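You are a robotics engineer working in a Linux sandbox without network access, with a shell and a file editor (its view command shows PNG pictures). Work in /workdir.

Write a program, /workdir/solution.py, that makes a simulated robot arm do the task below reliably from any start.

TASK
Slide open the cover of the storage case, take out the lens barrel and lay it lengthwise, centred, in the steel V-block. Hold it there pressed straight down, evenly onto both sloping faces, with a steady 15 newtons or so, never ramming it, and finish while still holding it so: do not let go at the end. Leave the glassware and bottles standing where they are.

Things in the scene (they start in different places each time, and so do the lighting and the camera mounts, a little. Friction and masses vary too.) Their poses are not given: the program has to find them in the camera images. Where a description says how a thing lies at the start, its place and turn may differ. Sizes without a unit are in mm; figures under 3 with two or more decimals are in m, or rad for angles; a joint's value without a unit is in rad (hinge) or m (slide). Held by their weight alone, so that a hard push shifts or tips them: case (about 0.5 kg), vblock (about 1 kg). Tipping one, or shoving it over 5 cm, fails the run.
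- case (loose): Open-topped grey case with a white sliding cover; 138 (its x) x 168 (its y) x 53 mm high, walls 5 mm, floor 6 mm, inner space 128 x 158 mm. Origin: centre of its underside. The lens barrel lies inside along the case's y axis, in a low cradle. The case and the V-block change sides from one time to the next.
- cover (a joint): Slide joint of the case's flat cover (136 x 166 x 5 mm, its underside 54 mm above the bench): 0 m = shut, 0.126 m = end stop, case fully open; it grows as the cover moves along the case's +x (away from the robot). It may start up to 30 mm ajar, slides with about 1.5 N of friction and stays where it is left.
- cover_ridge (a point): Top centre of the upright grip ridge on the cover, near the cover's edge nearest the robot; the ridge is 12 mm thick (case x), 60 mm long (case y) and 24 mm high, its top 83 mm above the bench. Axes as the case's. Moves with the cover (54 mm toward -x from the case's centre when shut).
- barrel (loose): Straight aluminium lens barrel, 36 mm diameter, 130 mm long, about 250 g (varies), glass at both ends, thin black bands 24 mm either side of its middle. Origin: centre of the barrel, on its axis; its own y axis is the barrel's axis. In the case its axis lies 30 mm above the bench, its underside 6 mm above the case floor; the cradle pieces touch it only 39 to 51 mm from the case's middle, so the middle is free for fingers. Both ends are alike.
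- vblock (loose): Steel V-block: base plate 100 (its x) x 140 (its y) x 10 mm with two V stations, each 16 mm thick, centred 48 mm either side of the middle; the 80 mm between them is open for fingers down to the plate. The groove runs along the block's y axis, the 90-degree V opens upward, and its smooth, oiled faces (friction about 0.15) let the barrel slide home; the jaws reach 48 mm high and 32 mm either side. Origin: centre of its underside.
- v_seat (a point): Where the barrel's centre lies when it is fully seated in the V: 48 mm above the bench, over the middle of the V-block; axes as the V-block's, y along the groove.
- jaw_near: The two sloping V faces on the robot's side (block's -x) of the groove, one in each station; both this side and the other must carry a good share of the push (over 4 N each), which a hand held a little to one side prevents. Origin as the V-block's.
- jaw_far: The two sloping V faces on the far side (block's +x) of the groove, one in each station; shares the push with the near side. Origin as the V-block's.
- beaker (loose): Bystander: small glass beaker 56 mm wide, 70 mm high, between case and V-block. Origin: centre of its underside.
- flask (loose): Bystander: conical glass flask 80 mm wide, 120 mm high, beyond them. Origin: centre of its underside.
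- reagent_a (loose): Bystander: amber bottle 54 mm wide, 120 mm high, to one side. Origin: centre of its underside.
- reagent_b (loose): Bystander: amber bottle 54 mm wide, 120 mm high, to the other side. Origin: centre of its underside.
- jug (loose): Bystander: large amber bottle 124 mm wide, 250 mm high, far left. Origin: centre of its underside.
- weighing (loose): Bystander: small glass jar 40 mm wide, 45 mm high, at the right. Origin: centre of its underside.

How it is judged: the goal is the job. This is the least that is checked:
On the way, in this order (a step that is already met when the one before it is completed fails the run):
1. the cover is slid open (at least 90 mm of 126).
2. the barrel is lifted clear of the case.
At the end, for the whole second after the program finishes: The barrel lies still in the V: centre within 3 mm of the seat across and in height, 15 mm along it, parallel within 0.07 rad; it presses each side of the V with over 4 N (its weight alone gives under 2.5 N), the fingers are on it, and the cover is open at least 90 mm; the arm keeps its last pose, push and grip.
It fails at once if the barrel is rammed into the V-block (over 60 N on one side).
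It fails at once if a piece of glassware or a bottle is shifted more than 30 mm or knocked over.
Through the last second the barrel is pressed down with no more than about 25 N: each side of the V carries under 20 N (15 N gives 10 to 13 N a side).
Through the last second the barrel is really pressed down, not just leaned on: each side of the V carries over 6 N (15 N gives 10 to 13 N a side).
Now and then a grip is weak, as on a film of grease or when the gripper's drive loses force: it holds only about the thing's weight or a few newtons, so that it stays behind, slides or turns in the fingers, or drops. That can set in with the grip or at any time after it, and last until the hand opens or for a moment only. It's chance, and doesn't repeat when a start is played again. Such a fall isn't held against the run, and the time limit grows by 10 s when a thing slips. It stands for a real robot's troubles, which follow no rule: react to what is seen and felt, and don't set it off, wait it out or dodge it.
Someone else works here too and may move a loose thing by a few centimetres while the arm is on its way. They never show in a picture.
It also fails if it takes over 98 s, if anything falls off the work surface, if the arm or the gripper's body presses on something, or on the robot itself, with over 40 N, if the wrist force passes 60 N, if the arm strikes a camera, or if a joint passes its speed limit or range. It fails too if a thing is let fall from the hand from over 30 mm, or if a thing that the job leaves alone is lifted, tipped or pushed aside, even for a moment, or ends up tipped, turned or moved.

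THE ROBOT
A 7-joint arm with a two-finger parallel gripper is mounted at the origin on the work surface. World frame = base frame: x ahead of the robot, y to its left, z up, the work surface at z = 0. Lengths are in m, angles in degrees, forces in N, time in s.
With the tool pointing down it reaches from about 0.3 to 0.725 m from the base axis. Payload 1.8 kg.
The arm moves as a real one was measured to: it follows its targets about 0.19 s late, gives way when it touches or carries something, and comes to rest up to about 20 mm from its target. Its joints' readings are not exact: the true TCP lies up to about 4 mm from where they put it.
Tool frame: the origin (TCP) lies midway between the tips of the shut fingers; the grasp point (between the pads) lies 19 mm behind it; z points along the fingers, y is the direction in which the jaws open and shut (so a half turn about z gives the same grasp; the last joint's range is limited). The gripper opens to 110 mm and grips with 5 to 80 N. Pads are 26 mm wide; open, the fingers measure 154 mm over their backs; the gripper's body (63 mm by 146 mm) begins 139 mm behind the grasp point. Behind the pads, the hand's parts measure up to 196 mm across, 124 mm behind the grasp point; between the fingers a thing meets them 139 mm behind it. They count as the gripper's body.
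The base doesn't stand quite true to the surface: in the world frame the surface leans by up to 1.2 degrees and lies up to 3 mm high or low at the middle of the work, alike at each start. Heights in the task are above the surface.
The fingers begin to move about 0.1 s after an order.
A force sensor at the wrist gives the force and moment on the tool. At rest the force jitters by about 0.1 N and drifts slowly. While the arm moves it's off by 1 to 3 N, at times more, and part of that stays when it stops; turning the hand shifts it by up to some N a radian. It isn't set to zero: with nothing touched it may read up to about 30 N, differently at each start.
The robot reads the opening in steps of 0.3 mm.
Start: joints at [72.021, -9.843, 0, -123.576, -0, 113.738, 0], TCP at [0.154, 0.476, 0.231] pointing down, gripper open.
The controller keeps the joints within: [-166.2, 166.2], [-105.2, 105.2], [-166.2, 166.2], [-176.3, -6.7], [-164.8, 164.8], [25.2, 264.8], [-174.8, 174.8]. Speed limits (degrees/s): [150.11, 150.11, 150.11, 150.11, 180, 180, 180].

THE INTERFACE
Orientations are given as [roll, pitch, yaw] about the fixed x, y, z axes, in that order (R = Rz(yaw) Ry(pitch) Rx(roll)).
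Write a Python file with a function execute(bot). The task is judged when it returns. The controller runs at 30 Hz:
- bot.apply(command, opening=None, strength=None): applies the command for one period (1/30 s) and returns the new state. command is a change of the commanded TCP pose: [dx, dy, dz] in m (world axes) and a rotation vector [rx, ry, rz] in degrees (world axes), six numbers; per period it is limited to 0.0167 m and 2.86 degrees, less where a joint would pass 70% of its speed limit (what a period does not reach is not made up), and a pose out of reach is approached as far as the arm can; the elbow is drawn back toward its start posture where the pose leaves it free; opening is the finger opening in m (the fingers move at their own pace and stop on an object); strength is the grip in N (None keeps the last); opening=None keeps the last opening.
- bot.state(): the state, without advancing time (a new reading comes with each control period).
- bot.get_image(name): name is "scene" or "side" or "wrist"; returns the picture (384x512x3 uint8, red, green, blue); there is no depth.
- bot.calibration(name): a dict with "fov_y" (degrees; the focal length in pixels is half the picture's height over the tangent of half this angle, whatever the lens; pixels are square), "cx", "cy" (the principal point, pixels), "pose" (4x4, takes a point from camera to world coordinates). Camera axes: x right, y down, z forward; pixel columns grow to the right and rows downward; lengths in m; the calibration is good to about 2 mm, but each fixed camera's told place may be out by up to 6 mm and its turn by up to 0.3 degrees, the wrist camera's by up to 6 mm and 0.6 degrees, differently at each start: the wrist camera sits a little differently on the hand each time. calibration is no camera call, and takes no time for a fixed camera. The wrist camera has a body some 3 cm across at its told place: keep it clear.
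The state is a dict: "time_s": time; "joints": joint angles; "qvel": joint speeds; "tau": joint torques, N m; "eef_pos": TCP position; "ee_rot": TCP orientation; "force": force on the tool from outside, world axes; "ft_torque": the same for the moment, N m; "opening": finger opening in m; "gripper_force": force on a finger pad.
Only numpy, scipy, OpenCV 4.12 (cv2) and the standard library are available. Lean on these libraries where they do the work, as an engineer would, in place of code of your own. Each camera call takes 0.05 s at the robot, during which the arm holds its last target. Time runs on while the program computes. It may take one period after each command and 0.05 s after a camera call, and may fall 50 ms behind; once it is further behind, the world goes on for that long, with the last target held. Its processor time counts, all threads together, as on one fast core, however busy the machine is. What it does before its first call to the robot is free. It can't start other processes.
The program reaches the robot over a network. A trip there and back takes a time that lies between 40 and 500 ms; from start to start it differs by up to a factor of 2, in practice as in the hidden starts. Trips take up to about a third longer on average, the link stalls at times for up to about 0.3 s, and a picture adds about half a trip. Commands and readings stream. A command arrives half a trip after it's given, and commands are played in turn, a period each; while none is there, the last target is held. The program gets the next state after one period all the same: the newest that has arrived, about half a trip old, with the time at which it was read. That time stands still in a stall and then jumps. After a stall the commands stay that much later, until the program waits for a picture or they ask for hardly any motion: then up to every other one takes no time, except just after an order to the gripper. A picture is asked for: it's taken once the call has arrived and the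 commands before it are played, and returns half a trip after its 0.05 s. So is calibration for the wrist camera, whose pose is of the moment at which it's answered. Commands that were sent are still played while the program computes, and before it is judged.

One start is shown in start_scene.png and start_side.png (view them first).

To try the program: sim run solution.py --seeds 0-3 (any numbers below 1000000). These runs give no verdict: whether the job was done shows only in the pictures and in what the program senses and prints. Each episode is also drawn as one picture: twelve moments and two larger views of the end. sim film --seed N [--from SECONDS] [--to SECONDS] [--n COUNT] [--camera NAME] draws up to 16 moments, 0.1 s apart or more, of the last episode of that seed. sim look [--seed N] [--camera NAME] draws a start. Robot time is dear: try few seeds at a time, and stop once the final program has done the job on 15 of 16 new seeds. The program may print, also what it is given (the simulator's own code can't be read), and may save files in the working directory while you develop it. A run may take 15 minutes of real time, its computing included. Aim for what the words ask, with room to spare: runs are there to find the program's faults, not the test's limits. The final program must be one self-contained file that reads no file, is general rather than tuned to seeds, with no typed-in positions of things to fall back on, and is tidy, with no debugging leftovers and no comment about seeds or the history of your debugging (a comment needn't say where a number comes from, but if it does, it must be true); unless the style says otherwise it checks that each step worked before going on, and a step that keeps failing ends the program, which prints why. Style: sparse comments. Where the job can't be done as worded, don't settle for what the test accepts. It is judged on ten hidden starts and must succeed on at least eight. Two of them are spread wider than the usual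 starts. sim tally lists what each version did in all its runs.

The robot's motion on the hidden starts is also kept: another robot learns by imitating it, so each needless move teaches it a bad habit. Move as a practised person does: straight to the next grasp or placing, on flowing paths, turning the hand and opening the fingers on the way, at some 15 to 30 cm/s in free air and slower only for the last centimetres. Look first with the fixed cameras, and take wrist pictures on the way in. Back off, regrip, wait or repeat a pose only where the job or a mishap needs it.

View /workdir/start_scene.png

View /workdir/start_side.png

```bash
cd /workdir; ls -la; sim --help; sim run --help; sim look --help; sim film --help; nproc; python3 -c "import numpy, scipy, cv2; print(numpy.__version__, scipy.__version__, cv2.__version__)"
```

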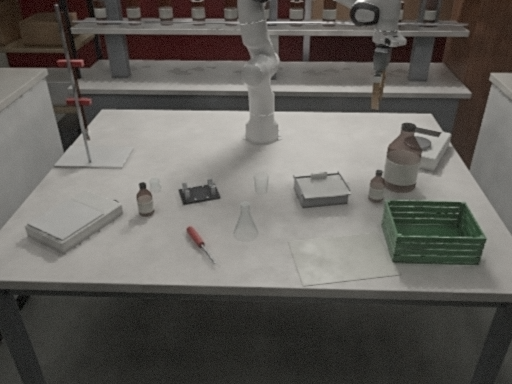

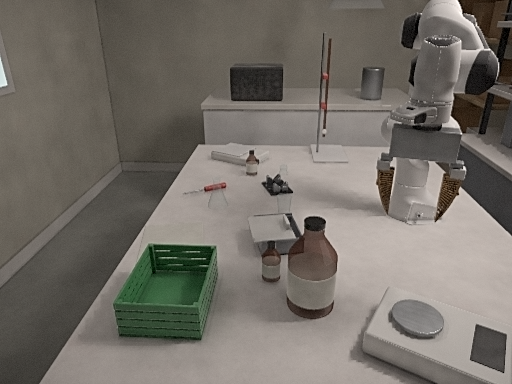

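```text
total 536
drwxr-xr-x  3 agent agent   4096 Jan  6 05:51 .
drwxr-xr-x 23 root  root    4096 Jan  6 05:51 ..
drwxr-xr-x  2 agent agent   4096 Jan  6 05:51 pics
-rw-r--r--  1 agent agent 264358 Jan  1  1970 start_scene.png
-rw-r--r--  1 agent agent 269068 Jan  1  1970 start_side.png
usage: sim [-h] {run,look,film,tally} ...

positional arguments:
  {run,look,film,tally}

options:
  -h, --help            show this help message and exit
usage: sim run [-h] [--seeds SEEDS] [--film] program

positional arguments:
  program

options:
  -h, --help     show this help message and exit
  --seeds SEEDS
  --film
usage: sim look [-h] [--seed SEED] [--camera CAMERA]

options:
  -h, --help       show this help message and exit
  --seed SEED
  --camera CAMERA
usage: sim film [-h] [--seed SEED] [--from START] [--to STOP] [--n N]
                [--camera CAMERA]

options:
  -h, --help       show this help message and exit
  --seed SEED
  --from START
  --to STOP
  --n N
  --camera CAMERA
4
2.3.5 1.16.1 4.12.0
```

```bash
cd /workdir; mkdir -p d; cat > p0.py <<'E'
import numpy as np, cv2, pickle, time, os
def execute(bot):
    s=bot.state(); print(s)
    out={}
    for n in ['scene','side','wrist']:
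        im=bot.get_image(n); c=bot.calibration(n); print(n,c, bot.state()['time_s'])
        out[n]=(im,c)
    out['s']=bot.state()
    k=len(os.listdir('/workdir/d'))
    pickle.dump(out,open(f'/workdir/d/s{k}.pkl','wb'))
E
sim run p0.py --seeds 0; ls d pics; for s in 1 2 3; do sim look --seed $s; done; sim look --seed 0 --camera wrist
```

```text
seed 0: ran (2.06 s)
  peaks (forces smoothed over 0.04 s; joint_speed as a share of its limit): {'wrist_N': 0.03, 'joint_speed': 0.0}
  printed:
    {'time_s': 0.0, 'joints': array([ 7.20203022e+01, -9.89667758e+00,  9.16930682e-04, -1.23816336e+02,
           -5.99984802e-06,  1.13750406e+02,  9.00240675e-04]), 'qvel': array([-0.04319194, -0.0081369 , -0.03187609,  0.00302581,  0.01357657,
            0.05957602,  0.02511443]), 'tau': array([ -0.24906301, -27.19370489,  -0.41644899,  25.60787616,
             0.72176005,   2.76537787,   0.11491763]), 'eef_pos': array([0.15383945, 0.47406507, 0.22963837]), 'ee_rot': array([1.79999834e+02, 1.69252497e-01, 7.20203071e+01]), 'force': array([  8.56351827,  16.75356607, -28.0810076 ]), 'ft_torque': array([ 0.42474174, -0.52820705, -0.18804228]), 'gripper_force': 0.0, 'opening': 0.110536}
    scene {'fov_y': 43.55683776362339, 'cx': 262.9349860413296, 'cy': 191.2788081251737, 'pose': array([[-0.04531329,  0.53613948, -0.84291231,  1.9984553 ],
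           [ 0.99887986,  0.03582834, -0.03090896,  0.08317554],
           [ 0.01362863, -0.84336871, -0.53716243,  0.96997827],
           [ 0.        ,  0.        ,  0.        ,  1.        ]])} 0.1583
    side {'fov_y': 52.583265330230084, 'cx': 250.62938775009246, 'cy': 187.79068603371496, 'pose': array([[-0.99572174, -0.05847292,  0.07154818,  0.50515788],
           [-0.08915267,  0.40439064, -0.91023074,  1.361096  ],
           [ 0.02429044, -0.91271525, -0.40787357,  0.67766916],
           [ 0.        ,  0.        ,  0.        ,  1.        ]])} 0.3833
    wrist {'fov_y': 71.34042258808564, 'cx': 256.379969368833, 'cy': 193.29380289538858, 'pose': array([[ 9.51016409e-01, -3.02745543e-01, -6.25533836e-02,
             1.97706482e-01],
           [-3.09140298e-01, -9.31175302e-01, -1.93248115e-01,
             5.30551944e-01],
           [ 2.56839538e-04,  2.03119900e-01, -9.79153839e-01,
             4.51333041e-01],
           [ 0.00000000e+00,  0.00000000e+00,  0.00000000e+00,
             1.00000000e+00]])} 0.6917
1 run
d:
s0.pkl

pics:
picture: /workdir/pics/look_1.png
picture: /workdir/pics/look_2.png
picture: /workdir/pics/look_3.png
picture: /workdir/pics/look_4.png
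```

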